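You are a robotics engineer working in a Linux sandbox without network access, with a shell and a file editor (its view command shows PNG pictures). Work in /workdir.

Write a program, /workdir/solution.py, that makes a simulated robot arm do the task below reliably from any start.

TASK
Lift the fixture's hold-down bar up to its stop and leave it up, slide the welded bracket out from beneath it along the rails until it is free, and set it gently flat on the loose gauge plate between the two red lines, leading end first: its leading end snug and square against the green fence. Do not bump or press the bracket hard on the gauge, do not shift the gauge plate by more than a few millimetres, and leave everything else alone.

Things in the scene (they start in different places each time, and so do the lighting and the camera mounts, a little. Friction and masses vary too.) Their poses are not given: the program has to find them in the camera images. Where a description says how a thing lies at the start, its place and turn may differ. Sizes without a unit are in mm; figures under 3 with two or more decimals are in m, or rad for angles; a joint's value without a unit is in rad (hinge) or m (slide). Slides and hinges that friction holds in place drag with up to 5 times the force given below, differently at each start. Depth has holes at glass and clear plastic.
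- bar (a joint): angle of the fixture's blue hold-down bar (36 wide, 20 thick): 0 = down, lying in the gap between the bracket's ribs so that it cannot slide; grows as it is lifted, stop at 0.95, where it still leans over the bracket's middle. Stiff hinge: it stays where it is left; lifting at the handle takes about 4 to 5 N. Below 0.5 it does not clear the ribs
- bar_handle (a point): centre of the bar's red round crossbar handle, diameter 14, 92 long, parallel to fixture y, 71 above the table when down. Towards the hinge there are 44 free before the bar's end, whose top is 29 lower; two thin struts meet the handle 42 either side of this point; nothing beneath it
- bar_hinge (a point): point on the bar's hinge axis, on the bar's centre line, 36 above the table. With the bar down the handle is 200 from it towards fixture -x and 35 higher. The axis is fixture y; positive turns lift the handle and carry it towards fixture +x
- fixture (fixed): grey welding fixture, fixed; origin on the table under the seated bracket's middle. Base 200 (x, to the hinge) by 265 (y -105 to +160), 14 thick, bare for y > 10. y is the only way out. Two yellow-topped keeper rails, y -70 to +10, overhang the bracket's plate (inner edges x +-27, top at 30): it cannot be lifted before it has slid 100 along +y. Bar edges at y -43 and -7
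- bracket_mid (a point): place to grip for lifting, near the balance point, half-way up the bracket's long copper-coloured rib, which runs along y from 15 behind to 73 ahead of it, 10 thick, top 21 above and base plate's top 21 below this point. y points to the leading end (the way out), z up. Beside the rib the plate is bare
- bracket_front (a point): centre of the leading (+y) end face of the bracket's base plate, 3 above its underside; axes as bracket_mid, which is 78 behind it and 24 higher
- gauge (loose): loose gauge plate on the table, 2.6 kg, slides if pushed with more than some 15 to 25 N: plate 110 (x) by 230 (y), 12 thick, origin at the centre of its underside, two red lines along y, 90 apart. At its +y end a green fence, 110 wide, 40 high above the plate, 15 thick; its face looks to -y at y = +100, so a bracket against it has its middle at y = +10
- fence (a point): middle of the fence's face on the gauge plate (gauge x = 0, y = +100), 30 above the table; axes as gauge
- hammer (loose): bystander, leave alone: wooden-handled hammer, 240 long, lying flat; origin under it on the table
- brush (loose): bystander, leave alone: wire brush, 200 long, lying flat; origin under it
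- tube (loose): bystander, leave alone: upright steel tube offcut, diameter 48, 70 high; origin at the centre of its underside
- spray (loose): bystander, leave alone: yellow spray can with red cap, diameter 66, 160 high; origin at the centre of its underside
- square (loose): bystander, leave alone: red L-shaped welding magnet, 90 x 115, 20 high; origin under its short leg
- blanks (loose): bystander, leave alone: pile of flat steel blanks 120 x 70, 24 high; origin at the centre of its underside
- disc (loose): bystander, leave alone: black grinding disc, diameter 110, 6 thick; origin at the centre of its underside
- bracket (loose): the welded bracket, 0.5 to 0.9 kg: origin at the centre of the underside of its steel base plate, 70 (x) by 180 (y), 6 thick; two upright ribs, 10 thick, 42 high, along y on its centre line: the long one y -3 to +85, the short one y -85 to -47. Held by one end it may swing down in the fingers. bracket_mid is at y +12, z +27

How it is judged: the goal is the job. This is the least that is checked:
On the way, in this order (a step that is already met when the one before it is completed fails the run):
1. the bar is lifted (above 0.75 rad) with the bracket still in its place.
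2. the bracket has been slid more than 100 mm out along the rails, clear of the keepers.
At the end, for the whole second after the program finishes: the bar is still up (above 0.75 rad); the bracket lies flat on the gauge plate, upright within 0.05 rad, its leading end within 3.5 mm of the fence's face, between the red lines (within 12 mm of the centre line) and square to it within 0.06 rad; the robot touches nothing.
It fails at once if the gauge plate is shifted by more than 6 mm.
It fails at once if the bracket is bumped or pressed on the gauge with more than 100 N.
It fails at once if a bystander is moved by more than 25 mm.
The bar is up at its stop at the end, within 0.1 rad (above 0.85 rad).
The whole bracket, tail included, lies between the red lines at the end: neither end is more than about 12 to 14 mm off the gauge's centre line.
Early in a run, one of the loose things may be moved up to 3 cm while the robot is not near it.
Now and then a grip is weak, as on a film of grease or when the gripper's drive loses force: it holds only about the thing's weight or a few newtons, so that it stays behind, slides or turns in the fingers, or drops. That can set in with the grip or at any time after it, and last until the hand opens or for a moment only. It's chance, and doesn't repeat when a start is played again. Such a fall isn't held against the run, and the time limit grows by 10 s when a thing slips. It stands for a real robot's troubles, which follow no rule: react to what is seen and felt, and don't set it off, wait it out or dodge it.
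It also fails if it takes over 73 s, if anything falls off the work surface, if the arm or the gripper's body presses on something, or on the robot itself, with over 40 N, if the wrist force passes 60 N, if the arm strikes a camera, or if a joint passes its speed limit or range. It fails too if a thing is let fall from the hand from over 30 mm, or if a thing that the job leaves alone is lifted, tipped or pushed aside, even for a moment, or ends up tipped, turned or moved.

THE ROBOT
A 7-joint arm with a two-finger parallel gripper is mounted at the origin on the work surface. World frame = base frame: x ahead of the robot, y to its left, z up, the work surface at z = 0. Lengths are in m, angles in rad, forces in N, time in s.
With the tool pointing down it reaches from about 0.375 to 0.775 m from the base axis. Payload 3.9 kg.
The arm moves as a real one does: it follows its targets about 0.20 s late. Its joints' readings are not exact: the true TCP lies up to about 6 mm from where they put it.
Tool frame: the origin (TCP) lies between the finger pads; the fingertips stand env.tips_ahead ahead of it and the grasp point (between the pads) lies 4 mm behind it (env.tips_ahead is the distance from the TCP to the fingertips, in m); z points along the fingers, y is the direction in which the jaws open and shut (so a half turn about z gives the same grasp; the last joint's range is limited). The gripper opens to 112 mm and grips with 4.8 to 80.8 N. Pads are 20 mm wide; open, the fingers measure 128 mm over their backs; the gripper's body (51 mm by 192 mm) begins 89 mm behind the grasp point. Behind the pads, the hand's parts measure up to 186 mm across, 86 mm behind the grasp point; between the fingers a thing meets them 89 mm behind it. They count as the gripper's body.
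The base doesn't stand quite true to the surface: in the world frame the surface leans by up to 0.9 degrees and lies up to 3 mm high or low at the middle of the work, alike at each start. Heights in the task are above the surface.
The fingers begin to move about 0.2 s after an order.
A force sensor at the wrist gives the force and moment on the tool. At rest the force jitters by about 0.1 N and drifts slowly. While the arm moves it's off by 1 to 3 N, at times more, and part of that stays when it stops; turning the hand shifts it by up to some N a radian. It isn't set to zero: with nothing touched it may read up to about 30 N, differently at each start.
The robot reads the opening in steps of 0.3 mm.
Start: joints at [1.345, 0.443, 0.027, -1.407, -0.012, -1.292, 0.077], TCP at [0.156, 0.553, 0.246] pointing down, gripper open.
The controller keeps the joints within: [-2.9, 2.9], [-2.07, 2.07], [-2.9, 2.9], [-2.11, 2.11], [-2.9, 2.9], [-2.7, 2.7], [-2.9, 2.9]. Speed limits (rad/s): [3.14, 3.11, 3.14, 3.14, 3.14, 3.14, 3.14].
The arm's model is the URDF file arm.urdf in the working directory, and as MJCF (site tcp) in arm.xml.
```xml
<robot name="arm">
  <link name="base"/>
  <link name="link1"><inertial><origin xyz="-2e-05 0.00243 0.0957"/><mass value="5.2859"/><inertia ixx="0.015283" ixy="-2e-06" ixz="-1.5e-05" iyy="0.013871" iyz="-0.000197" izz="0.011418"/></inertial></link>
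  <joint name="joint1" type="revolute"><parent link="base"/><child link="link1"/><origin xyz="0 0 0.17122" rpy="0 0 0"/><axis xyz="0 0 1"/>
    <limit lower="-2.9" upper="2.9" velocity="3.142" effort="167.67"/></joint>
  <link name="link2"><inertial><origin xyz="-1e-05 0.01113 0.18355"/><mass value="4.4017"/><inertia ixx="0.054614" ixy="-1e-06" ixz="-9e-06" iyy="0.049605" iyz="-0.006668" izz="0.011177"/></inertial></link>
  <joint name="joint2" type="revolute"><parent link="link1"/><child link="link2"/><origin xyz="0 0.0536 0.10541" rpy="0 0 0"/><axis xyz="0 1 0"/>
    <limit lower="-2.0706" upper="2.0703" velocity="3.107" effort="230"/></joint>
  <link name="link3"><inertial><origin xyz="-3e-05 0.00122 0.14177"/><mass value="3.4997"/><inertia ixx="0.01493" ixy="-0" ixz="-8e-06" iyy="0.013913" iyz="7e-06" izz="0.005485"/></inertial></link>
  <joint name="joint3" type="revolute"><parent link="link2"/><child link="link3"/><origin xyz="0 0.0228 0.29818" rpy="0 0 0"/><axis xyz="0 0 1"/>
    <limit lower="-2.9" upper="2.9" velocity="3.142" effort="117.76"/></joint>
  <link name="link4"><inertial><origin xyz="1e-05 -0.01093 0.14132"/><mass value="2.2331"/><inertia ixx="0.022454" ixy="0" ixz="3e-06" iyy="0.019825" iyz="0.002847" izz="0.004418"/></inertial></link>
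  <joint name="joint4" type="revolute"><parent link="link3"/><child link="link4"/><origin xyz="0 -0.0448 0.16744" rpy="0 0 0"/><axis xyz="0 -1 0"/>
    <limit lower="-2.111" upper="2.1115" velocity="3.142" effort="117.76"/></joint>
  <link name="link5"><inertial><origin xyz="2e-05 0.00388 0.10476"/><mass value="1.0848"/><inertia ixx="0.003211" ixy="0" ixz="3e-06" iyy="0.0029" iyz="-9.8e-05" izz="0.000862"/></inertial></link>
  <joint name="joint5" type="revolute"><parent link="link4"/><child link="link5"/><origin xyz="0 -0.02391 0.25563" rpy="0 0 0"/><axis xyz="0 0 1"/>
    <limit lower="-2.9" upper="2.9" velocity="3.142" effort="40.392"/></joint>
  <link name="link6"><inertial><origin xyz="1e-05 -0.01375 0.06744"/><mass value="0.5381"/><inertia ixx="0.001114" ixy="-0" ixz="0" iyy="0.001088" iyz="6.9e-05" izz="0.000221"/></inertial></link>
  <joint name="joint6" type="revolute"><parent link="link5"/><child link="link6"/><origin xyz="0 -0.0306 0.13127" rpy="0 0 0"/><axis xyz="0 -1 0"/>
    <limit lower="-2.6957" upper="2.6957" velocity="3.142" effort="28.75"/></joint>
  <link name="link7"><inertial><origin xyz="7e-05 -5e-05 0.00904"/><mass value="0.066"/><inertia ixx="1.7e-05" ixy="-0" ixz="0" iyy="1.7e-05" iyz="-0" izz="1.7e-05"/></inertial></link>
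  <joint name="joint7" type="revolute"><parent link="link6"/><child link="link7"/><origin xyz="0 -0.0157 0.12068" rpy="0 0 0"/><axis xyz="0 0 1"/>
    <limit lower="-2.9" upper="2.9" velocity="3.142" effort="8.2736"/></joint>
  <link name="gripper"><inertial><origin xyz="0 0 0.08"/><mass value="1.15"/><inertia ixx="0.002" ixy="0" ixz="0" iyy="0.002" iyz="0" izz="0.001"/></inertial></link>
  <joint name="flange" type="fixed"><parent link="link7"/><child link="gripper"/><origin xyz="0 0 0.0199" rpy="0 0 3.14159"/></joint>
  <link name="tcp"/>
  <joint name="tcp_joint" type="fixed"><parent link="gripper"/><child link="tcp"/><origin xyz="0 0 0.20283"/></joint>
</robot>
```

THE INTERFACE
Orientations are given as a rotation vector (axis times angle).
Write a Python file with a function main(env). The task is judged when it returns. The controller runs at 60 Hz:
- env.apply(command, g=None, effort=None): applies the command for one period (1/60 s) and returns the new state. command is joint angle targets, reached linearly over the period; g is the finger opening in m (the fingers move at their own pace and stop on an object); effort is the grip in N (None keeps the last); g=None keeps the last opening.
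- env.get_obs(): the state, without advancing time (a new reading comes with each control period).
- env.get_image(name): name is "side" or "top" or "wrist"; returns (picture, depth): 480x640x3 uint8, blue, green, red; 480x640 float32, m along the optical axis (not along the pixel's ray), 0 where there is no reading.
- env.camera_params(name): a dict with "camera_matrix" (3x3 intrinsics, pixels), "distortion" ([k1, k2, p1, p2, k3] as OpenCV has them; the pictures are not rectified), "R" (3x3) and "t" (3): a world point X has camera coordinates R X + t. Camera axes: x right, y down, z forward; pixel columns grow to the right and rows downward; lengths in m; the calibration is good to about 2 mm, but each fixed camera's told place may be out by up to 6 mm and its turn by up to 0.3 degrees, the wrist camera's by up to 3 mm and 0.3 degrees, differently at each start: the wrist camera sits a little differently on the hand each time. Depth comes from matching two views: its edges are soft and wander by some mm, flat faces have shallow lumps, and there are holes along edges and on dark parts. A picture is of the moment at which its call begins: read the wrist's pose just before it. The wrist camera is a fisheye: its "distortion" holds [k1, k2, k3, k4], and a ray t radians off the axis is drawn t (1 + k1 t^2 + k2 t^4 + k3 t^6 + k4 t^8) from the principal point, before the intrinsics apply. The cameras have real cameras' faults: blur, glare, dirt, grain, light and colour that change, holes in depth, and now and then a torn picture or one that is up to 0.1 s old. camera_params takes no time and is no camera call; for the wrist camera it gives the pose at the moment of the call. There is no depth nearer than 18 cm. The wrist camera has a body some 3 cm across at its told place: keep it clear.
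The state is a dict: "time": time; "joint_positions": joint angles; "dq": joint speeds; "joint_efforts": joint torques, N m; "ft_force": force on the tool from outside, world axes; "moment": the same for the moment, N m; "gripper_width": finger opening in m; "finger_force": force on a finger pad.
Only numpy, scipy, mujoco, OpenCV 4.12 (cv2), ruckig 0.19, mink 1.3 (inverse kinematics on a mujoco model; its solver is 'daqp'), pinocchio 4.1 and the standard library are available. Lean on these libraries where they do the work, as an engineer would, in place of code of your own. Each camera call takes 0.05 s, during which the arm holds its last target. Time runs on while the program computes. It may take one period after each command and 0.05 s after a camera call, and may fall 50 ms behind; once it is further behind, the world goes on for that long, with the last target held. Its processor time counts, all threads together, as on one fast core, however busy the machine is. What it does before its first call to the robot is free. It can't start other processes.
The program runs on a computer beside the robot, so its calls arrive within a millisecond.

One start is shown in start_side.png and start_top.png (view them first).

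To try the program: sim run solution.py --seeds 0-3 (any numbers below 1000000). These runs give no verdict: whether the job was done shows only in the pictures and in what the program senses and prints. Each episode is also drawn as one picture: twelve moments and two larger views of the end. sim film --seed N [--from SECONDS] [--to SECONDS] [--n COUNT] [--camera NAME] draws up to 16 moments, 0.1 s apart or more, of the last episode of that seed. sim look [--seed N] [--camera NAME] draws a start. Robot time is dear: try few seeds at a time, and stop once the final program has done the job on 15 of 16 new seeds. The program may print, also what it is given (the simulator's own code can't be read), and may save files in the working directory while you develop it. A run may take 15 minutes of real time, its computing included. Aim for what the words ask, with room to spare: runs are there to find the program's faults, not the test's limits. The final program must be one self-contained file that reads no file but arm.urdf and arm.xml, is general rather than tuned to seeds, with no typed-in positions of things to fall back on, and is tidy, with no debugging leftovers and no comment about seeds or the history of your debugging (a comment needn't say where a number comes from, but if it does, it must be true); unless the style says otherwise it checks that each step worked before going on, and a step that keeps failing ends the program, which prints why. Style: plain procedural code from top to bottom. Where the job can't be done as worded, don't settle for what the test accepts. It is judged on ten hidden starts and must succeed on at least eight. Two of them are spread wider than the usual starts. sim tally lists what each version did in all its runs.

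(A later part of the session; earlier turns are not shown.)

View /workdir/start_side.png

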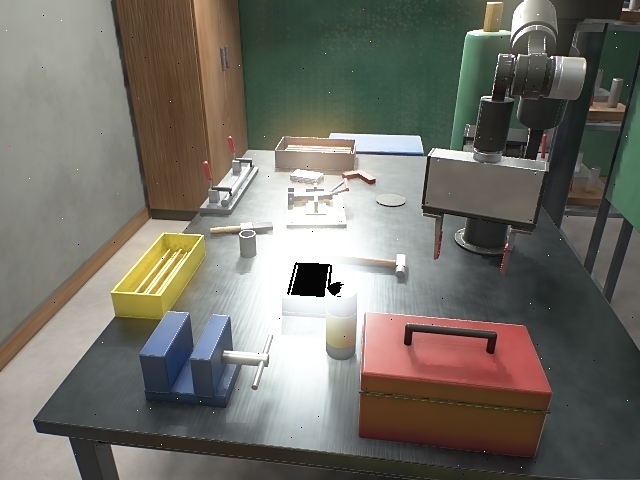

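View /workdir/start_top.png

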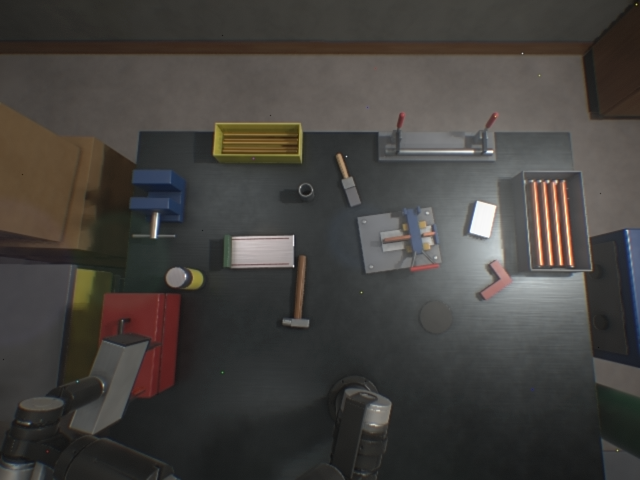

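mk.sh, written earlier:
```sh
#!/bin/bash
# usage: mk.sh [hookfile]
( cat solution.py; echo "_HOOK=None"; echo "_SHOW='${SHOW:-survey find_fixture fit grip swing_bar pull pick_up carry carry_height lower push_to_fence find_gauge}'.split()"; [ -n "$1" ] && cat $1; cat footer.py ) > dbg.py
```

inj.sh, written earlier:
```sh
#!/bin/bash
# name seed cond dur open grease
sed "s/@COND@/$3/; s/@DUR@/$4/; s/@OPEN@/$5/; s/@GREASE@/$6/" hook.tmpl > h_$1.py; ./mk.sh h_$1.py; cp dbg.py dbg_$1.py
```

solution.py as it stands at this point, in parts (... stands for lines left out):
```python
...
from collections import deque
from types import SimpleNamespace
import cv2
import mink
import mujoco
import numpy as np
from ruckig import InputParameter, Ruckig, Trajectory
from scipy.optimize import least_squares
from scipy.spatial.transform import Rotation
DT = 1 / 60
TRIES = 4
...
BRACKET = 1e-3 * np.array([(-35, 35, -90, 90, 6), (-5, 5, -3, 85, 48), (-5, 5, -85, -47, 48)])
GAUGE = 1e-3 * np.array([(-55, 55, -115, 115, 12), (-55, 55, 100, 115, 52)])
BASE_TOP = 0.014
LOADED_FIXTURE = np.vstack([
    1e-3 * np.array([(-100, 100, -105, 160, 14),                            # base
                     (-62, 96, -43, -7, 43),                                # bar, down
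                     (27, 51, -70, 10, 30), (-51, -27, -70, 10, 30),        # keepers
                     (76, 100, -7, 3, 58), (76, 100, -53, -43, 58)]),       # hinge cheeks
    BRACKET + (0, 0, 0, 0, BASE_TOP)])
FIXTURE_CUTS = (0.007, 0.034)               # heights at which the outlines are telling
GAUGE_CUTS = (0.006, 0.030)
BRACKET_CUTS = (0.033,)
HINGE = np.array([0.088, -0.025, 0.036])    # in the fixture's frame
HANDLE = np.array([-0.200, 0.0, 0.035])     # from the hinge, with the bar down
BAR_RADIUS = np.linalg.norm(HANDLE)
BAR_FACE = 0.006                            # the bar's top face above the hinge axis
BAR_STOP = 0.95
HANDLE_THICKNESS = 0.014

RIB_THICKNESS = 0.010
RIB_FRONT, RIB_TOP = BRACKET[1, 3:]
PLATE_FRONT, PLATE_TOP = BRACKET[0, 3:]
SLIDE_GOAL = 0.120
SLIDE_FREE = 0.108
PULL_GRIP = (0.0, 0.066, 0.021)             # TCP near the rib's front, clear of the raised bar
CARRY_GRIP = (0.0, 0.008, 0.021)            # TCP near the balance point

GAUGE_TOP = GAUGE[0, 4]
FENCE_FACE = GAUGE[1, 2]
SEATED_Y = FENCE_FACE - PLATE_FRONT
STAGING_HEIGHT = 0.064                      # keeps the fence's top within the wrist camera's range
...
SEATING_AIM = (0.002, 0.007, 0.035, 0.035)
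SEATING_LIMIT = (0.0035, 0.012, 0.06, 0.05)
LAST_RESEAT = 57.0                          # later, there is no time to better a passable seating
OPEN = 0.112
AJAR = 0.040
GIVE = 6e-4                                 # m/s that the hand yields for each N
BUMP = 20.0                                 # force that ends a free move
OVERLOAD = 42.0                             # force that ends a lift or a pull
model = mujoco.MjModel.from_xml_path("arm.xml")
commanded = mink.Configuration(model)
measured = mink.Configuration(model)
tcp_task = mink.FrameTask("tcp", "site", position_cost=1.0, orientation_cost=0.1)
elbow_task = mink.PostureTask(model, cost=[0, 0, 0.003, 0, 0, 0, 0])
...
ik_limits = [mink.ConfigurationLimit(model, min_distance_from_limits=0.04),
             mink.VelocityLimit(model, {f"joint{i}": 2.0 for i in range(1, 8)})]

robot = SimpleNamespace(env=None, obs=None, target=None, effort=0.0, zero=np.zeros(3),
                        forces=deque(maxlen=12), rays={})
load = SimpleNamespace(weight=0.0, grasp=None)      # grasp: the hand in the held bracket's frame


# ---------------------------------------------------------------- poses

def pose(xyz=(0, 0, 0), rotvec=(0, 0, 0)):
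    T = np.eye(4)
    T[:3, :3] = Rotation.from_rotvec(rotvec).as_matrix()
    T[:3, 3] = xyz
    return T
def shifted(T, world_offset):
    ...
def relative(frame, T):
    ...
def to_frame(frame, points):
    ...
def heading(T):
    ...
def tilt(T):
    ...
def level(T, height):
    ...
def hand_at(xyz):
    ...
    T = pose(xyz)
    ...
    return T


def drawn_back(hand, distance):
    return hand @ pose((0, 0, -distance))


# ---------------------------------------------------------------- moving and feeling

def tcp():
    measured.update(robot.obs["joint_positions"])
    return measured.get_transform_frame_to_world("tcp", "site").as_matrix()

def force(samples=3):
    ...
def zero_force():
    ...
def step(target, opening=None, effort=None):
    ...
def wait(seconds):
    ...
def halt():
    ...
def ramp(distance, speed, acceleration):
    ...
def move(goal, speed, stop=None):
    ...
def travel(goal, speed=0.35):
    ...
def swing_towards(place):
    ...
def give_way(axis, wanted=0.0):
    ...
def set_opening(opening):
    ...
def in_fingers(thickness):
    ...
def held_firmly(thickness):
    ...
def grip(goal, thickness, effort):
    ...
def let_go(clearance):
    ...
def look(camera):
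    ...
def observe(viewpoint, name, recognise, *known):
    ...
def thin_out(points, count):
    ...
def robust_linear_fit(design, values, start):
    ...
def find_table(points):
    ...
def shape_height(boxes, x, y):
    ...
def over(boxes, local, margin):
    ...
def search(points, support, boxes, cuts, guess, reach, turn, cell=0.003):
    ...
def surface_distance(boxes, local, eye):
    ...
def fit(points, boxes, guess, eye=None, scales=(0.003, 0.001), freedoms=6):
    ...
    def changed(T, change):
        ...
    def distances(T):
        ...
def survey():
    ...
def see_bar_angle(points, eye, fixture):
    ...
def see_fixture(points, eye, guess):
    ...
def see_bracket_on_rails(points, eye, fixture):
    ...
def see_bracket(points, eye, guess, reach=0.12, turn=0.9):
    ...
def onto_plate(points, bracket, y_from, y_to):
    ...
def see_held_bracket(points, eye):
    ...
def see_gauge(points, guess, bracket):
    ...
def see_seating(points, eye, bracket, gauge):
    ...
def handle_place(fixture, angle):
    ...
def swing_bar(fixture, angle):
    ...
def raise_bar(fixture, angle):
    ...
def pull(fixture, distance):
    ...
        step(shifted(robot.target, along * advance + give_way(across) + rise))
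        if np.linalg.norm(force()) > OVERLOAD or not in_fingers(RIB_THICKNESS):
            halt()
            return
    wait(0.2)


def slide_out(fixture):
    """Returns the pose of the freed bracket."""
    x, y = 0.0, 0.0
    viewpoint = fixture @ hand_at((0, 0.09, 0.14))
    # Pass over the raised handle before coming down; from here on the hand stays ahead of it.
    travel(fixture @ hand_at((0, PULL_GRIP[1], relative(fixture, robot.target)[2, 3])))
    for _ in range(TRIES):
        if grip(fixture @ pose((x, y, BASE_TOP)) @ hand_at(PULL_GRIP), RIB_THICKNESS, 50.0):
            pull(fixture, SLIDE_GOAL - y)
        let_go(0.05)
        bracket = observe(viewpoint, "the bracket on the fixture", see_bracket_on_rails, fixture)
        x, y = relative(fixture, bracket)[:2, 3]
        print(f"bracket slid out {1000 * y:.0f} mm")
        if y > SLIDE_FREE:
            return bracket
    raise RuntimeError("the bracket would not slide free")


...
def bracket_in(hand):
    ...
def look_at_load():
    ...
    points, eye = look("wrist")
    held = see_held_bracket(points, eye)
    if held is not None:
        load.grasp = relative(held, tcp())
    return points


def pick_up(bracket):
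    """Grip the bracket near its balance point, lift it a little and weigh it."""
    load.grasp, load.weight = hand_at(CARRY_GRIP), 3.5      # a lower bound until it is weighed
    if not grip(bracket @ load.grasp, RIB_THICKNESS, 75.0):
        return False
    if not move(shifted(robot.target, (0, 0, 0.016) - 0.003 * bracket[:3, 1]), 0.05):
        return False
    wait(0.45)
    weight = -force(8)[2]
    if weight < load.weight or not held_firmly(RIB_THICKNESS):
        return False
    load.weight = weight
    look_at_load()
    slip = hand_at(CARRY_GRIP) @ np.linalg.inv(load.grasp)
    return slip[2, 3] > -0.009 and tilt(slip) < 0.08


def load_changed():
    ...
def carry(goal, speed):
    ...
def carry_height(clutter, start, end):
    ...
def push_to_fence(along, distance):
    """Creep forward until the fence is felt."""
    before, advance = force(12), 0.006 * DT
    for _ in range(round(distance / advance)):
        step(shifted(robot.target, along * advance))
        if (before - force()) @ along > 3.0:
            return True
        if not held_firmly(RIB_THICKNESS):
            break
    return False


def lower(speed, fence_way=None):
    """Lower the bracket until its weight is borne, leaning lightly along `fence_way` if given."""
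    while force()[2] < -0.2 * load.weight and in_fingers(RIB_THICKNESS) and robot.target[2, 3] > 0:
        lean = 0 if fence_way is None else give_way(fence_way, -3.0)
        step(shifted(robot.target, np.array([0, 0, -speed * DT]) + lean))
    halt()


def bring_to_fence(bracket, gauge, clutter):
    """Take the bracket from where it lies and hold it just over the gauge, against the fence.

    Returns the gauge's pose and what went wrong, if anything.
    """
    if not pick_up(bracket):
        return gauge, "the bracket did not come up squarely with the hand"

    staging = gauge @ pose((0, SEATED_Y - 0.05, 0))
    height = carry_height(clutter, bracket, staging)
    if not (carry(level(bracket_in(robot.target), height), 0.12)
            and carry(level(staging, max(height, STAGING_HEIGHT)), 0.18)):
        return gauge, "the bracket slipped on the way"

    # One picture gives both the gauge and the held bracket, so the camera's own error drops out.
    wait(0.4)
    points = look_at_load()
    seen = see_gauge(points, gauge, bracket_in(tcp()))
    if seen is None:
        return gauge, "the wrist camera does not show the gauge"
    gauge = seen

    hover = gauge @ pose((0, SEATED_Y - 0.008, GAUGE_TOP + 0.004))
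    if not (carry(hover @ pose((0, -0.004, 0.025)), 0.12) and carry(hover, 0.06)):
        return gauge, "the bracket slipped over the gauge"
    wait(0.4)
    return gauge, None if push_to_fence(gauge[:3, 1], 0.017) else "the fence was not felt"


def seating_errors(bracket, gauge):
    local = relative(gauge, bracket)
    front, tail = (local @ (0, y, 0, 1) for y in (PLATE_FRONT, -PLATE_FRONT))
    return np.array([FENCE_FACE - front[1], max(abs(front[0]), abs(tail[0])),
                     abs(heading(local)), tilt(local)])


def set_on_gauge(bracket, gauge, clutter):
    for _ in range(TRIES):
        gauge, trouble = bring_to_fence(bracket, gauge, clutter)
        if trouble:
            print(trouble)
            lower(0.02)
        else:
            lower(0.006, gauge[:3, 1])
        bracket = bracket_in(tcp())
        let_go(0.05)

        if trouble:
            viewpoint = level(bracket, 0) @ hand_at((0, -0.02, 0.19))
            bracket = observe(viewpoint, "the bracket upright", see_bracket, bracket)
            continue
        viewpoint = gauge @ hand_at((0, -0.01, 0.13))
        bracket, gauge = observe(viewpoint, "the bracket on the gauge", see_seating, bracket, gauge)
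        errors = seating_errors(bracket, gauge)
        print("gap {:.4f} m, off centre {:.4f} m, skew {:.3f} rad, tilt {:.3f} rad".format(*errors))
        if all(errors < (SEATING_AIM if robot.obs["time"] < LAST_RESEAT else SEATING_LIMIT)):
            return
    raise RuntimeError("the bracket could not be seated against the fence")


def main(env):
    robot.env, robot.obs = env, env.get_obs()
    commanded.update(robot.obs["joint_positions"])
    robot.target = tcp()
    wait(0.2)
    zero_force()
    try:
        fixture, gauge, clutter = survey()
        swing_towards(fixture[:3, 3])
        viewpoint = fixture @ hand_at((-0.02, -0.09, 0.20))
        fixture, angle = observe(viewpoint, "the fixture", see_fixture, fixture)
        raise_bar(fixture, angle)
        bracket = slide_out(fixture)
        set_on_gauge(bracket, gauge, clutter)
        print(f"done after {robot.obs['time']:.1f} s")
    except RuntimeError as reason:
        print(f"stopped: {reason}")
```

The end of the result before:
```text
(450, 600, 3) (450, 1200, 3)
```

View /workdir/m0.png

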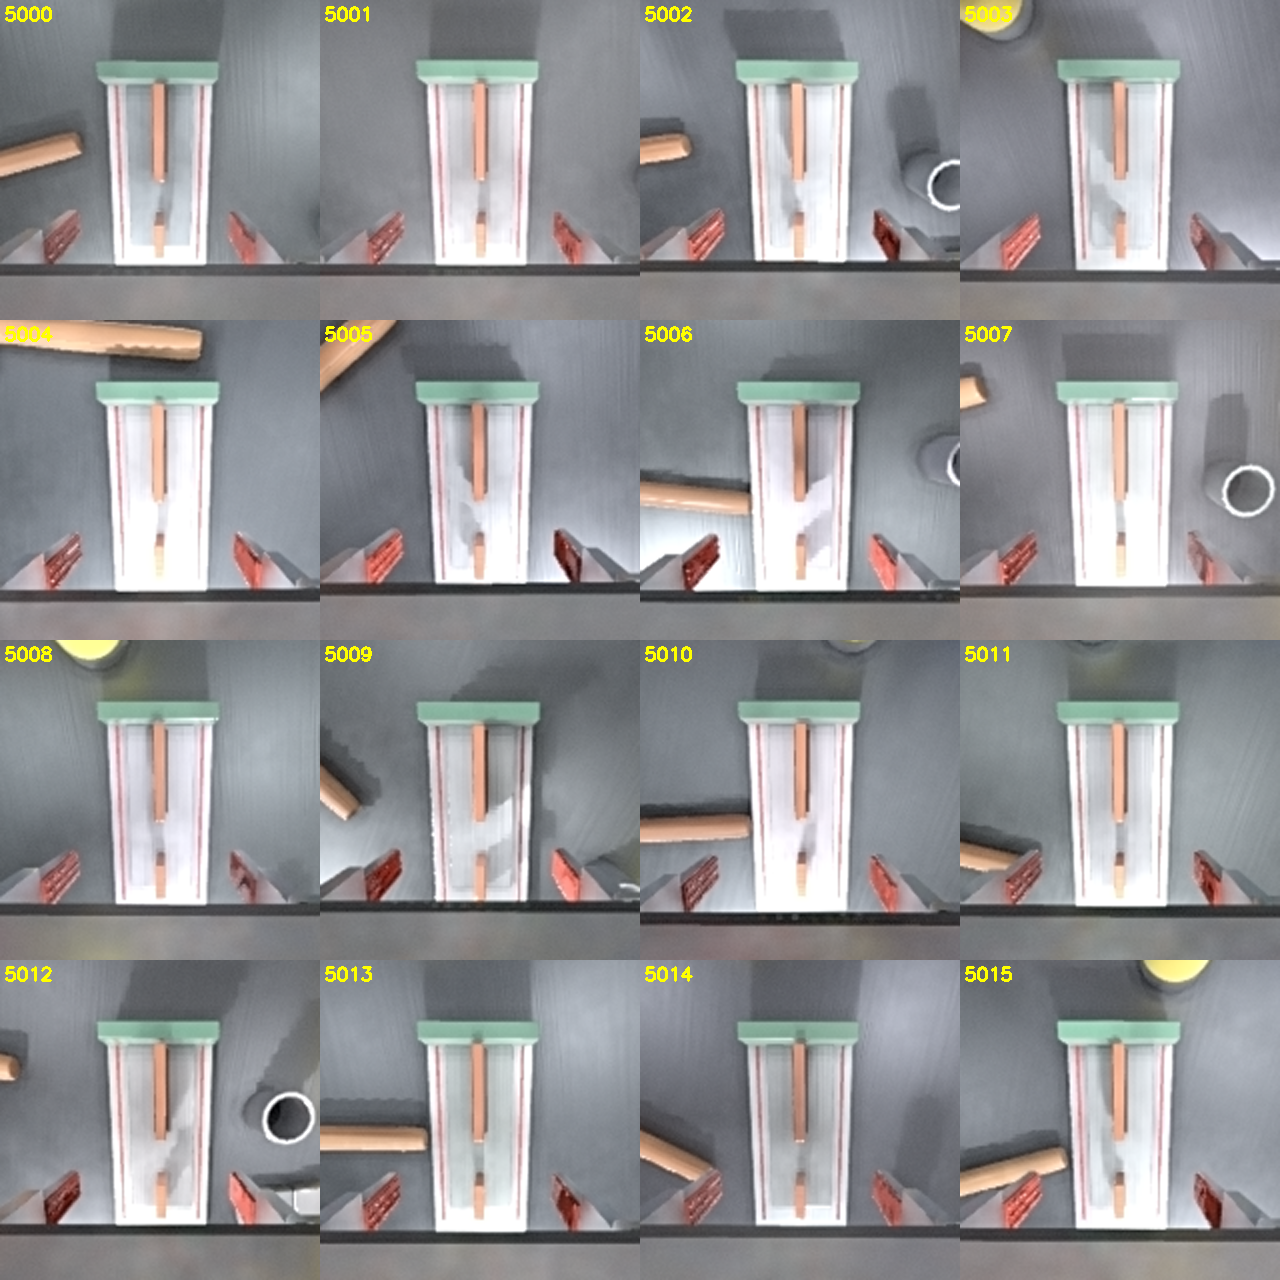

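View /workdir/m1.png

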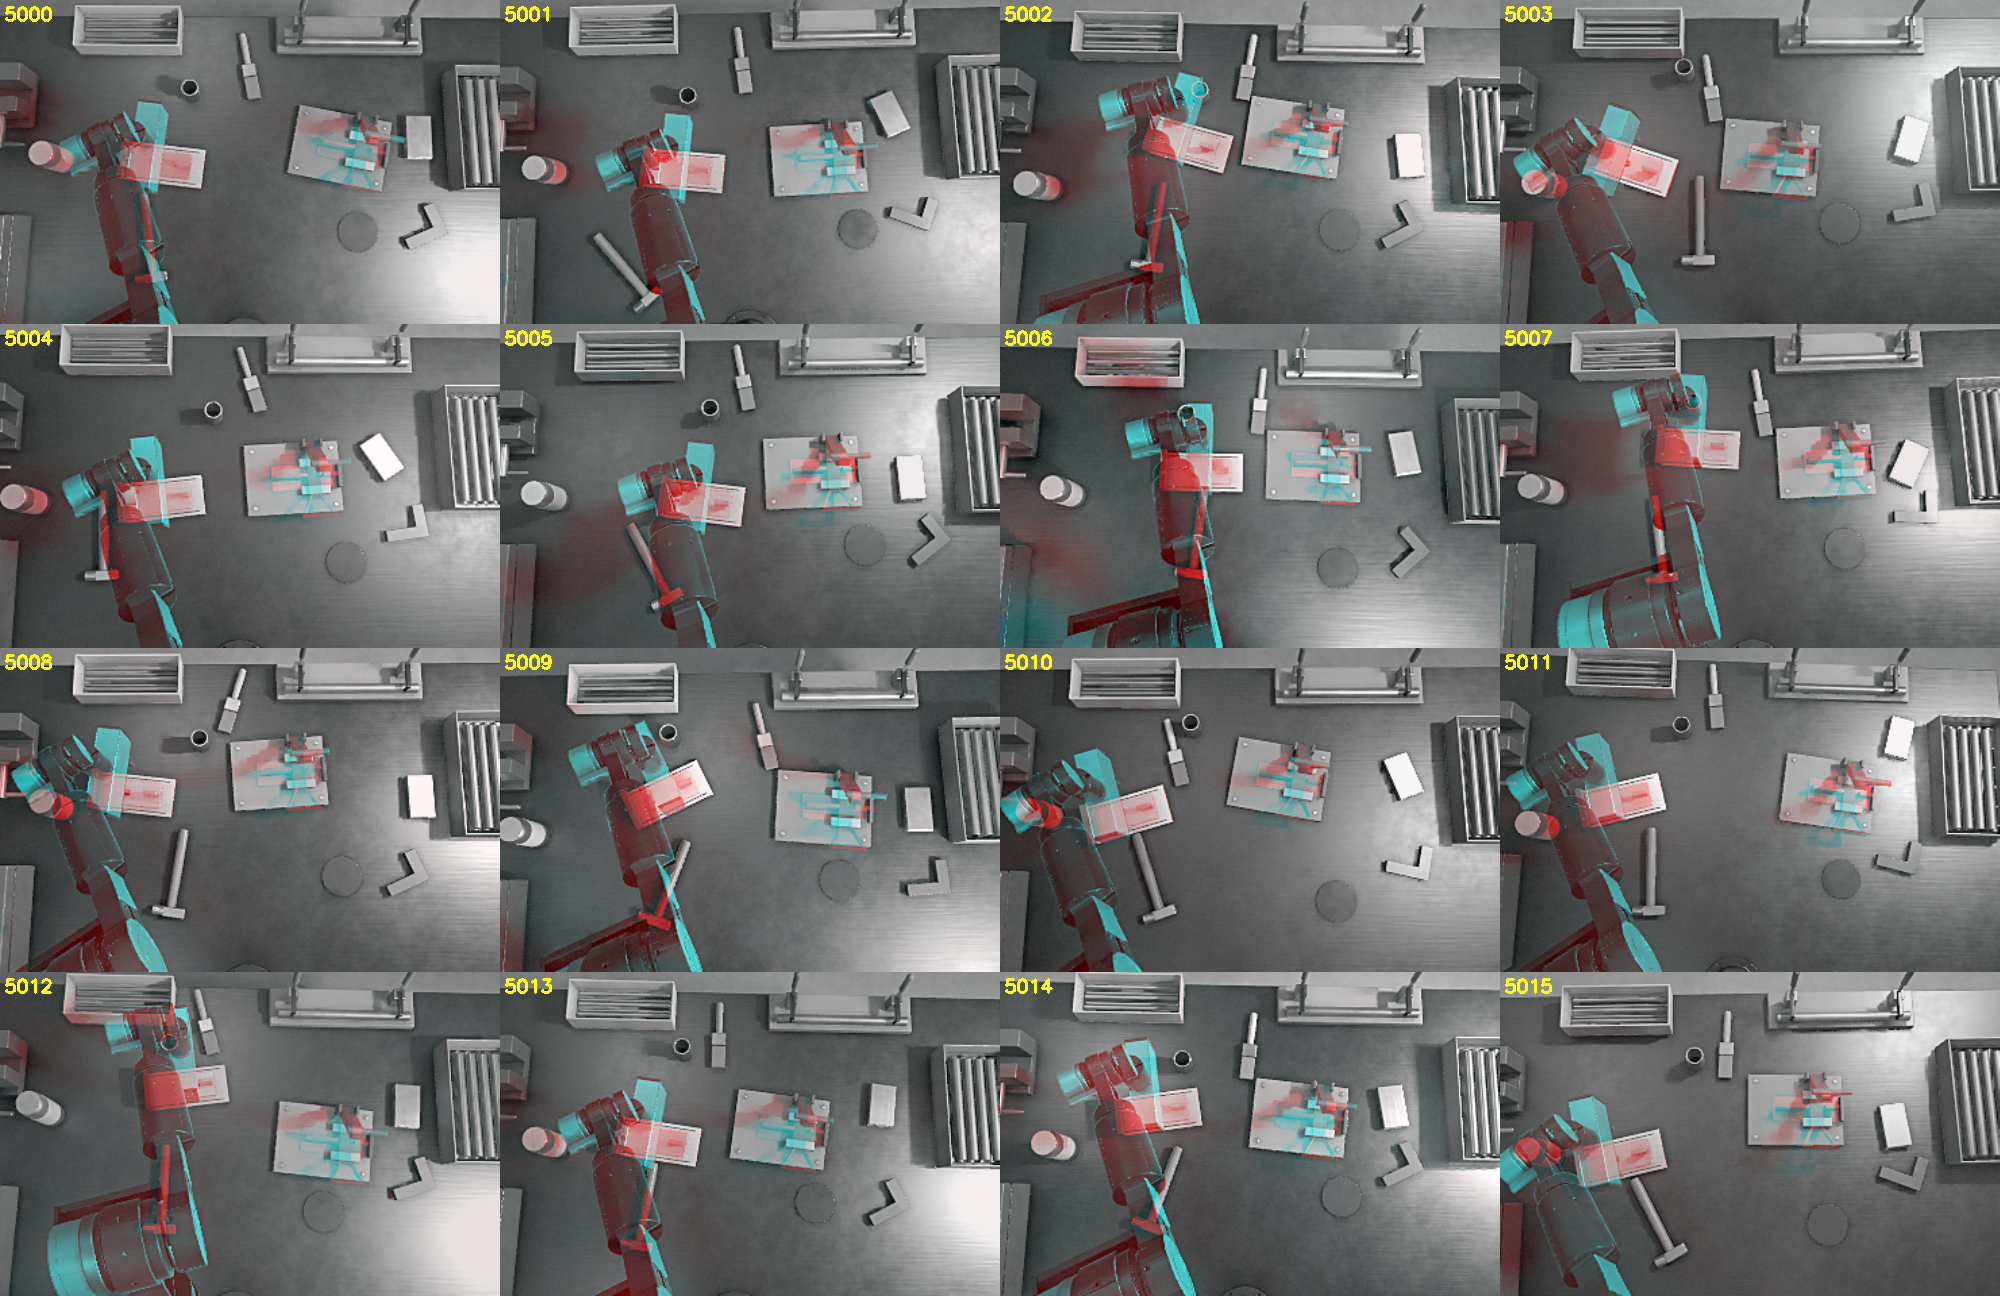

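```bash
cd /workdir; sim tally solution.py | tail -25; rm -rf data __pycache__ dbg*.py h_*.py hook.tmpl inj.sh mk.sh footer.py lg.py off*.py syn.py sv.py t.py reach.py viz.py meas.py probe*.py o.txt m*.png p.png; ls; python3 -B -c "import solution"; grep -n -i "seed\|debug" solution.py; wc -l solution.py
```

```text
versions 1-5: 13 runs
version 6, dbg_a.py: 1 runs, on seeds 2; peak wrist force 31 N, highest fall 30 mm, largest shift of a thing to be left alone 2 mm
version 7, dbg_b.py: 1 runs, on seeds 5; peak wrist force 16 N, highest fall 30 mm, largest shift of a thing to be left alone 2 mm
version 8, dbg_c.py: 1 runs, on seeds 0; peak wrist force 29 N, highest fall 1 mm, largest shift of a thing to be left alone 1 mm
version 9, dbg_d.py: 1 runs, on seeds 4; peak wrist force 19 N, highest fall 1 mm, largest shift of a thing to be left alone 0 mm
version 10, dbg.py: 4 runs, on seeds 2,6-8; peak wrist force 20 N, highest fall 0 mm, largest shift of a thing to be left alone 2 mm
version 11, sv.py: 24 runs, on seeds 100-123; peak wrist force 0 N, highest fall 0 mm, largest shift of a thing to be left alone 0 mm
version 12, dbg.py: 6 runs, on seeds 2,9-13; peak wrist force 24 N, highest fall 0 mm, largest shift of a thing to be left alone 20 mm
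version 13, dbg_e.py: 1 runs, on seeds 2; peak wrist force 20 N, highest fall 1 mm, largest shift of a thing to be left alone 3 mm
version 14, dbg_f.py: 1 runs, on seeds 1; peak wrist force 17 N, highest fall 30 mm, largest shift of a thing to be left alone 1 mm
version 15, dbg_g.py: 1 runs, on seeds 9; peak wrist force 17 N, highest fall 25 mm, largest shift of a thing to be left alone 3 mm
version 16, dbg_h.py: 1 runs, on seeds 11; peak wrist force 18 N, highest fall 0 mm, largest shift of a thing to be left alone 2 mm
version 17, solution.py as it stands: 16 runs, on seeds 5000-5015; peak wrist force 25 N, highest fall 0 mm, largest shift of a thing to be left alone 3 mm
arm.urdf
arm.xml
pics
solution.py
start_side.png
start_top.png
739 solution.py
```

```bash
cd /workdir; for s in 10 12 13; do sim film --seed $s --from 0 --to 0.1 --n 1 --camera top; done; python3 - <<'E'
import cv2,glob,numpy as np
T=[]
for s in (10,12,13):
    e=cv2.imread(f'pics/film_51_{s}.png')[675:,600:]; b=cv2.imread(glob.glob(f'pics/part_*_{s}.png')[0])[:,:600]
    g=lambda i:(lambda x:np.clip((x-x.mean())/x.std()*45+110,0,255).astype('u1'))(cv2.cvtColor(i[110:350,130:500],cv2.COLOR_BGR2GRAY).astype('f4'))
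    T.append(np.vstack([cv2.resize(x,None,fx=1.8,fy=1.8) for x in (b[110:350,130:500],np.dstack([g(e),g(e),g(b)]))]))
cv2.imwrite('pics/chk.png',np.hstack(T))
E
```

View /workdir/pics/chk.png

```text
picture: /workdir/pics/part_17_10.png
picture: /workdir/pics/part_18_12.png
picture: /workdir/pics/part_19_13.png
```

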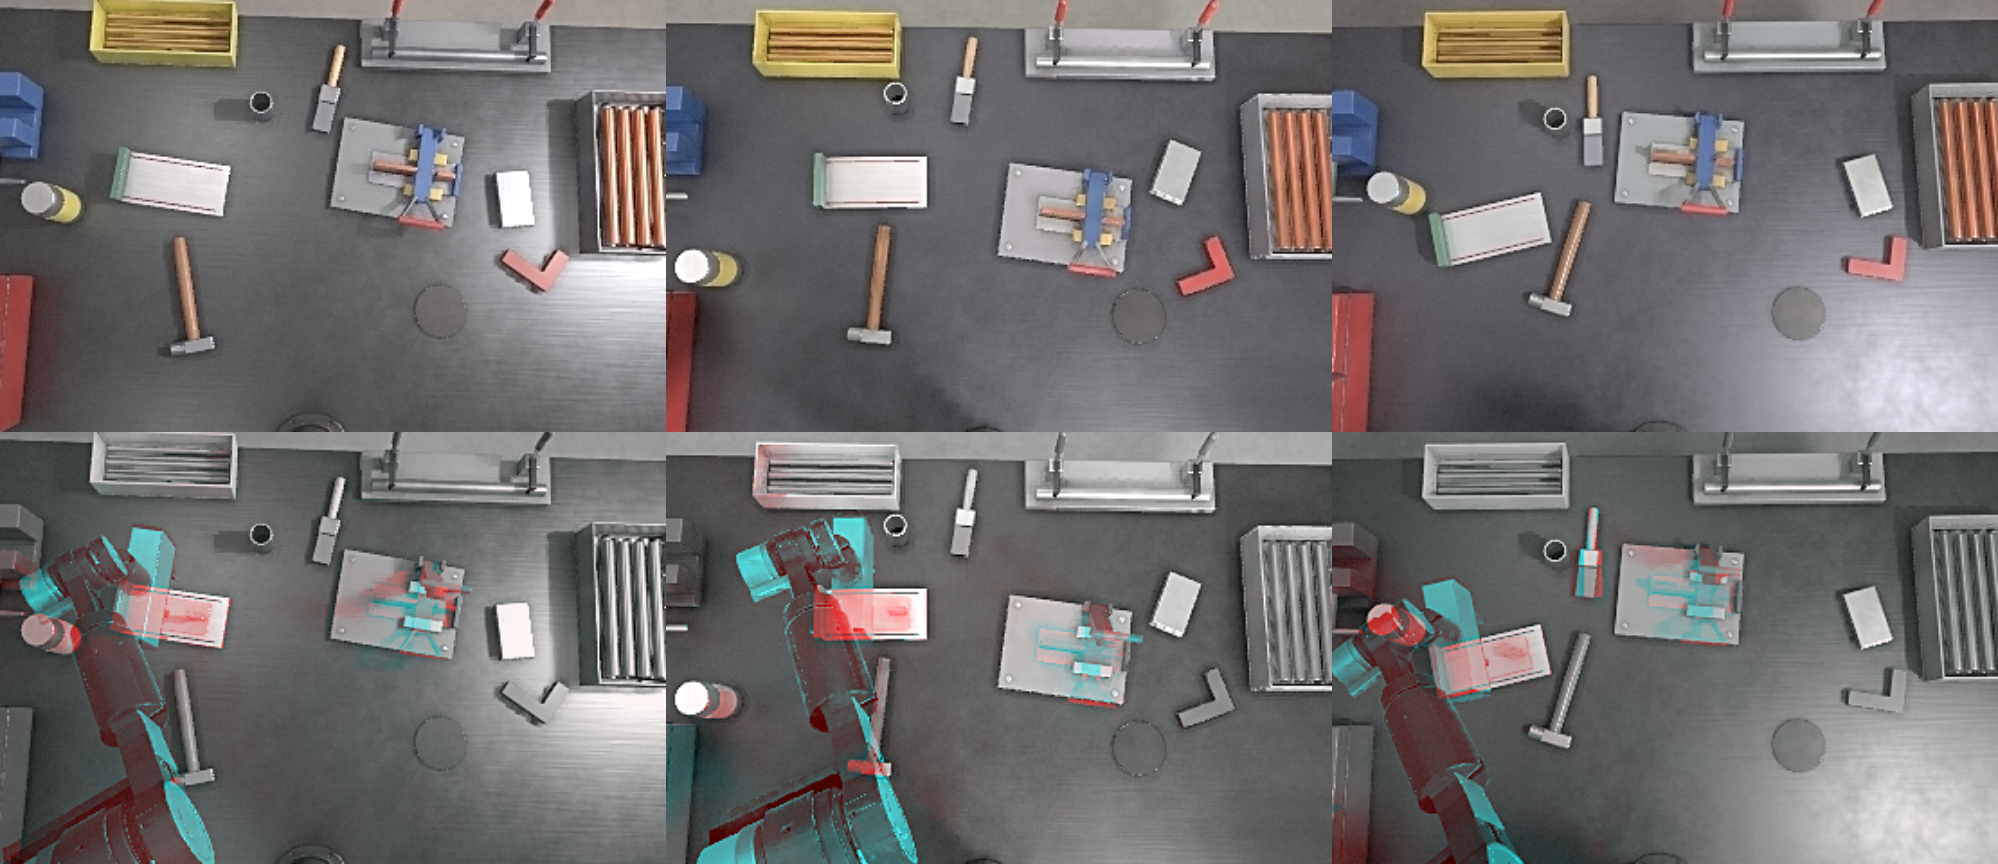

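```bash
cd /workdir; sim film --seed 13 --from 17.5 --to 26.5 --n 12 --camera wrist; for t in 1 3 6 10 15; do sim film --seed 10 --from $t --to $t.1 --n 1 --camera top; done; python3 - <<'E'
import cv2,glob,numpy as np,re
fs=sorted(glob.glob('pics/part_*_10.png'),key=lambda f:int(f.split('_')[1])); print(fs)
ims=[cv2.imread(f)[:,:600] for f in fs]+[cv2.imread('pics/film_51_10.png')[675:,600:]]
T=[]
for i in ims:
    t=cv2.resize(i[180:245,185:275],None,fx=4,fy=4,interpolation=cv2.INTER_CUBIC); cv2.line(t,(292,0),(292,260),(0,255,255),1); T.append(t)
T.append(T[0]*0); cv2.imwrite('pics/chk.png',np.vstack([np.hstack(T[:4]),np.hstack(T[4:8])]))
E
cp $(ls -t pics/part_*_13.png | head -1) pics/chk2.png
```

View /workdir/pics/chk2.png

View /workdir/pics/chk.png

```text
picture: /workdir/pics/part_20_13.png
picture: /workdir/pics/part_21_10.png
picture: /workdir/pics/part_22_10.png
picture: /workdir/pics/part_23_10.png
picture: /workdir/pics/part_24_10.png
picture: /workdir/pics/part_25_10.png
['pics/part_17_10.png', 'pics/part_21_10.png', 'pics/part_22_10.png', 'pics/part_23_10.png', 'pics/part_24_10.png', 'pics/part_25_10.png']
```

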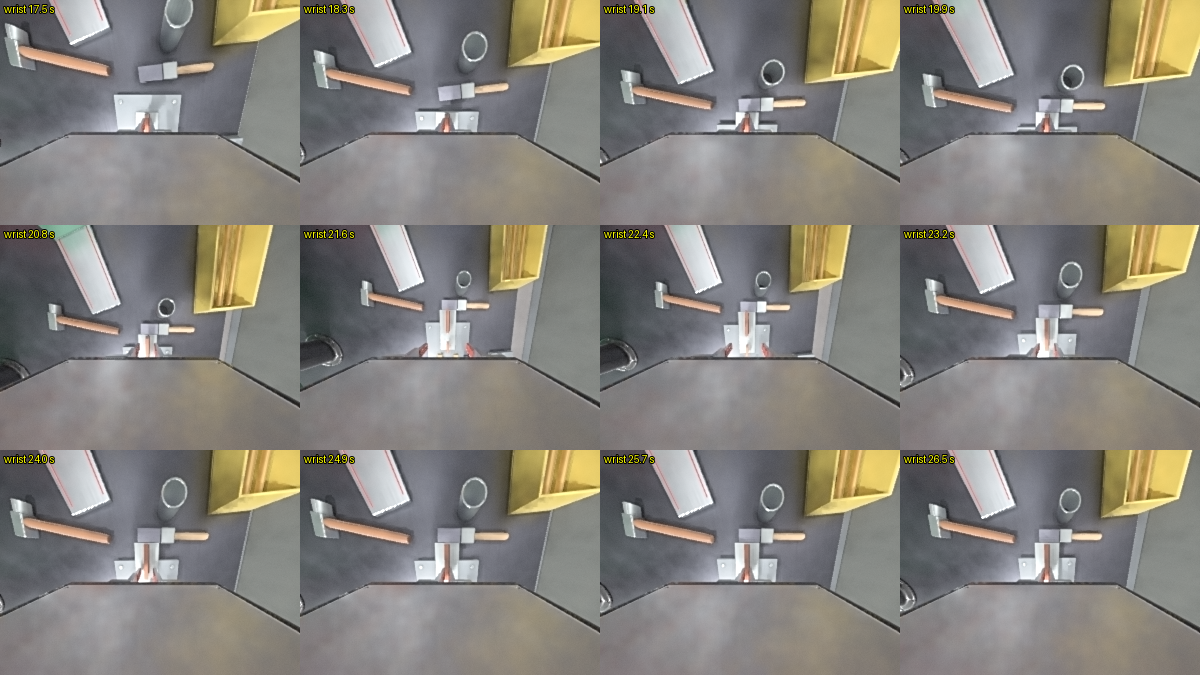

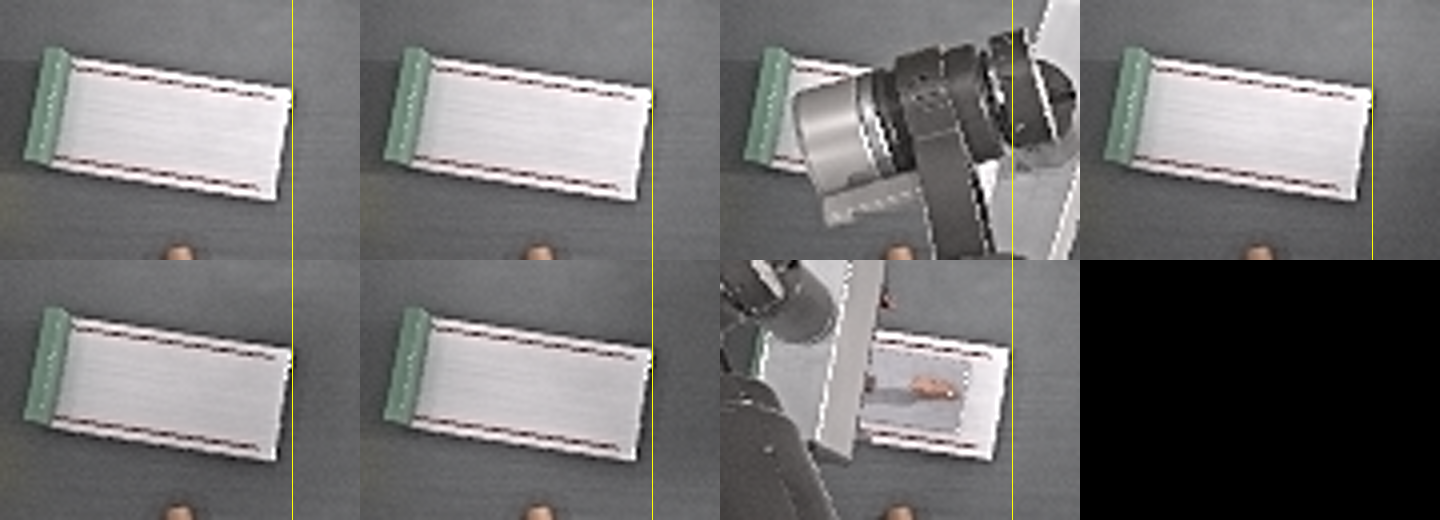

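```bash
cd /workdir; cp solution.py /tmp/v17.py; python3 - <<'E'
s=open('solution.py').read()
def R(a,b):
    global s
    assert s.count(a)==1,a
    s=s.replace(a,b)
def between(a,b,new):
    global s
    i=s.index(a); j=s.index(b,i); s=s[:i]+new+s[j:]
R("""SLIDE_GOAL = 0.120
SLIDE_FREE = 0.108
""","""SLIDE_KEPT = 0.100                          # up to here the tail is under the keepers
SLIDE_FREE = 0.107
SLIDE_SHORT = 0.112                         # how far to slide when something lies beyond the base
SLIDE_GOAL = 0.120
KEEPER_PLAY = 0.003                         # room between the plate and the keepers above it
MOST_NOSE_UP = 0.15                         # more would lean the hand into the raised handle
""")
between("def slide_out","# ------------------------------------------------------------",'''def find_obstacle(points, fixture):
    """Where along the way out the first thing stands that the bracket would meet, and its top."""
    x, y, z = to_frame(fixture, points).T
    in_the_way = (abs(x) < BRACKET[0, 1] + 0.008) & (z > BASE_TOP + 0.001) & (z < 0.2)
    in_the_way &= (y > LOADED_FIXTURE[0, 3] + 0.003) & (y < PLATE_FRONT + SLIDE_GOAL + 0.015)
    if in_the_way.sum() < 15:
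        return np.inf, 0.0
    return np.sort(y[in_the_way])[5], np.sort(z[in_the_way])[-5]


def slide_out(fixture):
    """Slide the bracket free, or as far as it can go flat if something lies beyond the base.

    Returns its pose and the angle by which its nose must rise to pass over that thing.
    """
    obstacle, top = find_obstacle(look("wrist")[0], fixture)
    nose_up = 0.0
    if obstacle < PLATE_FRONT + SLIDE_SHORT + 0.003:
        nose_up = (top + 0.006 - BASE_TOP) / (2 * PLATE_FRONT)
        print(f"something {1000 * top:.0f} mm high lies in the way out")
    if nose_up > MOST_NOSE_UP:
        raise RuntimeError("the bracket can't come out without pushing it aside")
    goal = min(SLIDE_GOAL, obstacle - PLATE_FRONT - 0.007)

    x, y = 0.0, 0.0
    viewpoint = fixture @ hand_at((0, 0.09, 0.14))
    # Pass over the raised handle before coming down; from here on the hand stays ahead of it.
    travel(fixture @ hand_at((0, PULL_GRIP[1], relative(fixture, robot.target)[2, 3])))
    for _ in range(TRIES):
        if grip(fixture @ pose((x, y, BASE_TOP)) @ hand_at(PULL_GRIP), RIB_THICKNESS, 50.0):
            pull(fixture, goal - y)
        let_go(0.05)
        bracket = observe(viewpoint, "the bracket on the fixture", see_bracket_on_rails, fixture)
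        x, y = relative(fixture, bracket)[:2, 3]
        print(f"bracket slid out {1000 * y:.0f} mm")
        if y > goal - 0.008:
            return bracket, nose_up
    raise RuntimeError("the bracket would not slide out")


''')
R('''def pick_up(bracket):
    """Grip the bracket near its balance point, lift it a little and weigh it."""
''','''def in_rails(fixture, bracket):
    x, y, _ = relative(fixture, bracket)[:3, 3]
    return abs(x) < 0.02 and y < SLIDE_FREE


def finish_slide(fixture, nose_up):
    """Draw the gripped bracket the rest of the way out, nose up and tail on the base."""
    to_tail = pose((0, -PLATE_FRONT, 0))
    tail = relative(fixture, bracket_in(robot.target) @ to_tail)
    slid = tail[1, 3] + PLATE_FRONT
    if nose_up * (SLIDE_KEPT - slid) > KEEPER_PLAY:
        nose_up = KEEPER_PLAY / (SLIDE_KEPT - slid)
    tipped = fixture @ tail @ pose(rotvec=(max(nose_up - np.arcsin(tail[2, 1]), 0), 0, 0))
    if not move(tipped @ relative(to_tail, load.grasp), 0.03):
        return False
    wait(0.3)
    pull(fixture, SLIDE_SHORT - slid)
    look_at_load()
    return held_firmly(RIB_THICKNESS) and not in_rails(fixture, bracket_in(tcp()))


def pick_up(bracket, fixture, nose_up):
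    """Grip the bracket near its balance point, free it, lift it a little and weigh it."""
''')
R("""    if not move(shifted(robot.target, (0, 0, 0.016)""","""    if in_rails(fixture, bracket) and not finish_slide(fixture, nose_up):
        return False
    if not move(shifted(robot.target, (0, 0, 0.016)""")
R('''Take the bracket from where it lies and hold it just over the gauge, against the fence.''','''Carry the lifted bracket to just over the gauge, touching the fence.''')
R("""    if not pick_up(bracket):
        return gauge, "the bracket did not come up squarely with the hand"

""","")
R("""def set_on_gauge(bracket, gauge, clutter):
    for _ in range(TRIES):
        gauge, trouble = bring_to_fence(bracket, gauge, clutter)
""","""def set_on_gauge(bracket, fixture, nose_up, gauge, clutter):
    for _ in range(TRIES):
        trouble = "the bracket did not come up squarely with the hand"
        if pick_up(bracket, fixture, nose_up):
            gauge, trouble = bring_to_fence(bracket, gauge, clutter)
""")
R("""        bracket = slide_out(fixture)
        set_on_gauge(bracket, gauge, clutter)""","""        bracket, nose_up = slide_out(fixture)
        set_on_gauge(bracket, fixture, nose_up, gauge, clutter)""")
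R("hand_at((0, -0.02, 0.19))","hand_at((0, 0, 0.19))")
R('''    """Creep forward until the fence is felt."""''','''    """Edge forward until the fence is just felt: the gauge creeps under even a few N."""''')
R("""@ along > 3.0:
""","""@ along > 1.8:
            halt()
""")
R("give_way(fence_way, -3.0)","2 * give_way(fence_way, -0.8)")
R("GAUGE_TOP + 0.004))","GAUGE_TOP + 0.0035))")
open('solution.py','w').write(s)
E
mkdir -p /tmp/dev; cat > /tmp/dev/footer.py <<'E'

import pickle as _pk
np.set_printoptions(precision=1,suppress=True,linewidth=200)
_stack=[]; _n=[0]
def _wrap(n):
    f=globals()[n]
    def g(*a,**k):
        _stack.append(n)
        try: r=f(*a,**k)
        finally: _stack.pop()
        if n=='find_obstacle': print('obstacle',r)
        if n=='see_gauge' and r is not None: print('gauge',r[:2,3]*1000)
        if n=='finish_slide': print('finish',r,relative(a[0],bracket_in(tcp()))[:3,3]*1000,tilt(relative(a[0],bracket_in(tcp()))))
        return r
    globals()[n]=g
for _x in 'find_obstacle see_gauge finish_slide push_to_fence lower'.split(): _wrap(_x)
_step=step
def step(T,opening=None,effort=None):
    _step(T,opening,effort); _n[0]+=1
    if _stack and _n[0]%8==0: print(f"   {_stack[0][:6]} {robot.obs['time']:.2f}",tcp()[:3,3]*1000,force(),robot.obs['moment']*10)
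E
cat solution.py /tmp/dev/footer.py > dbg.py; sim run dbg.py --seeds 13,10; sim tally dbg.py | tail -1
```

```text
seed 13: ran (51.96 s, 1.29 s of it while the program computed)
  peaks (forces smoothed over 0.04 s; joint_speed as a share of its limit): {'wrist_N': 35.48, 'joint_speed': 0.26}
  printed:
    bar at 0.950 rad
    obstacle (np.float64(0.19562707504715168), np.float64(0.019327234480260098))
    something 19 mm high lies in the way out
    bracket slid out -0 mm
    bracket slid out 100 mm
       finish 29.38 [632.2  30.8  34.4] [1.1 0.3 6.9] [-0.6 -0.1 -1.7]
       finish 29.51 [632.2  30.8  34.4] [1.1 0.2 6.9] [-0.6 -0.2 -1.7]
       finish 29.64 [632.   31.4  34.4] [ 0.4 -3.7 11.2] [-11.1   1.4  -1.3]
       finish 29.77 [631.9  32.1  34.3] [ 3.3 -2.5 27.8] [-12.8  -4.8  -2. ]
    finish False [  0.8 101.4  12.3] 0.01763385994312719
    the bracket did not come up squarely with the hand
       lower 29.91 [632.   32.1  34.4] [ 3.6 -1.4 27.4] [-12.9  -4.9  -1.6]
       finish 35.46 [633.   32.2  34.2] [0.9 0.4 6.5] [-0.7 -0.1 -1.6]
       finish 35.59 [633.   32.2  34.2] [ 1.3 -1.6  6.9] [-6.6 -0.8 -1.4]
       finish 35.73 [632.8  33.6  34.2] [ 0.  -5.4 17.6] [-15.5   1.2  -1.2]
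       finish 35.86 [632.8  33.8  34.1] [ 1.9 -4.4 32.2] [-16.2  -1.8  -2.1]
    finish False [  1.5 103.1  12.1] 0.014637695637957646
    the bracket did not come up squarely with the hand
       lower 35.99 [632.8  33.9  34.1] [ 1.9 -5.9 31. ] [-19.8  -1.5  -1.6]
       finish 41.45 [633.6  33.5  34.2] [0.9 0.1 6.7] [-0.7 -0.3 -1.6]
       finish 41.58 [633.6  33.5  34.2] [0.9 0.1 6.6] [-0.7 -0.3 -1.7]
       finish 41.72 [633.5  34.   34.2] [-0.  -3.7 10.7] [-11.    1.4  -1.2]
       finish 41.85 [633.3  35.1  34.1] [ 1.  -6.2 26.8] [-18.2  -1.9  -1.9]
    finish False [  2.  104.5  12.1] 0.016019084043329076
    the bracket did not come up squarely with the hand
       lower 41.98 [633.3  35.2  34.1] [ 0.5 -5.2 32.8] [-19.2   0.7  -1.7]
       finish 47.58 [634.3  35.2  34. ] [ 1.4 -0.1  6.1] [-1.2 -0.6 -1.3]
       finish 47.72 [634.2  35.3  34. ] [ 1.9 -2.1  6.7] [-6.8 -0.9 -1.2]
       finish 47.85 [634.   36.7  34. ] [ 0.1 -5.5 17.2] [-15.4   1.4  -1.4]
       finish 47.98 [634.   36.9  34. ] [-0.3 -4.4 33.9] [-15.7   4.7  -1.8]
    finish False [  2.5 106.4  11.9] 0.01538657176349268
    the bracket did not come up squarely with the hand
       lower 48.12 [634.   36.9  34. ] [-1.5 -5.6 35.3] [-19.4   5.6  -1.4]
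    stopped: the bracket could not be seated against the fence
seed 10: ran (37.97 s, 0.78 s of it while the program computed)
  peaks (forces smoothed over 0.04 s; joint_speed as a share of its limit): {'wrist_N': 13.86, 'joint_speed': 0.24}
  printed:
    bar at 0.940 rad
    obstacle (inf, 0.0)
    bracket slid out 119 mm
    gauge [548.1 309. ]
       push_t 31.96 [552.7 321.4  34.6] [ 0.   0.1 -6.4] [-5.  -1.9  4.4]
       push_t 32.09 [552.4 321.7  34.3] [ 0.   0.  -6.4] [-5.2 -1.3  4.3]
       push_t 32.23 [551.7 322.1  33.4] [-0.2 -0.2 -6.8] [-4.7 -1.6  4.3]
       push_t 32.36 [551.2 322.6  32.8] [-0.2 -0.4 -6.7] [-5.2 -1.4  4.2]
       push_t 32.49 [552.4 324.   33.3] [-0.1  0.1 -6.6] [-4.9 -1.8  4.4]
       push_t 32.62 [553.  325.2  33.9] [-0.3 -0.  -6.3] [-5.  -1.9  4.2]
       push_t 32.76 [553.  325.9  34. ] [-0.3  0.1 -6.4] [-5.  -1.9  4.2]
       push_t 32.89 [553.1 326.7  34.1] [ 0.  -0.  -6.3] [-5.  -1.9  4.2]
       push_t 33.02 [553.2 327.5  34.2] [-0.2 -0.2 -6.4] [-5.  -1.9  4.2]
       push_t 33.16 [553.1 327.9  34.2] [-0.5 -1.7 -6. ] [-9.2 -1.7  3.5]
       lower 33.29 [552.9 328.   34. ] [-0.5 -2.8 -6.1] [-11.2  -1.7   3.2]
       lower 33.42 [552.9 328.   34. ] [-0.5 -2.8 -6. ] [-11.2  -1.8   3.2]
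       lower 33.56 [552.9 328.   34. ] [-0.6 -2.9 -6. ] [-11.1  -1.8   3.2]
       lower 33.69 [552.9 328.   34. ] [-0.5 -2.8 -6. ] [-11.2  -1.8   3.2]
       lower 33.83 [553.1 328.   33.2] [-0.8 -5.2 -5.5] [-15.8  -0.8   2.8]
       lower 33.96 [552.9 327.9  31.7] [ 0.  -3.6 -5.9] [-12.1  -1.6   3.2]
       lower 34.09 [552.7 327.8  30.7] [ 0.1 -2.1 -5.9] [-8.6 -1.9  3.7]
       lower 34.23 [552.6 327.8  30.3] [-1.3 -1.3  1.4] [-7.5  0.4  3.6]
    gauge [547.7 309.2]
    gap -0.0011 m, off centre 0.0014 m, skew 0.004 rad, tilt 0.002 rad
    done after 36.2 s
seed 10 drawn, picture: /workdir/pics/film_73_10.png
seed 13 drawn, picture: /workdir/pics/film_73_13.png
2 run
version 18, dbg.py as it stands: 2 runs, on seeds 10,13; peak wrist force 36 N, highest fall 0 mm, largest shift of a thing to be left alone 4 mm
```

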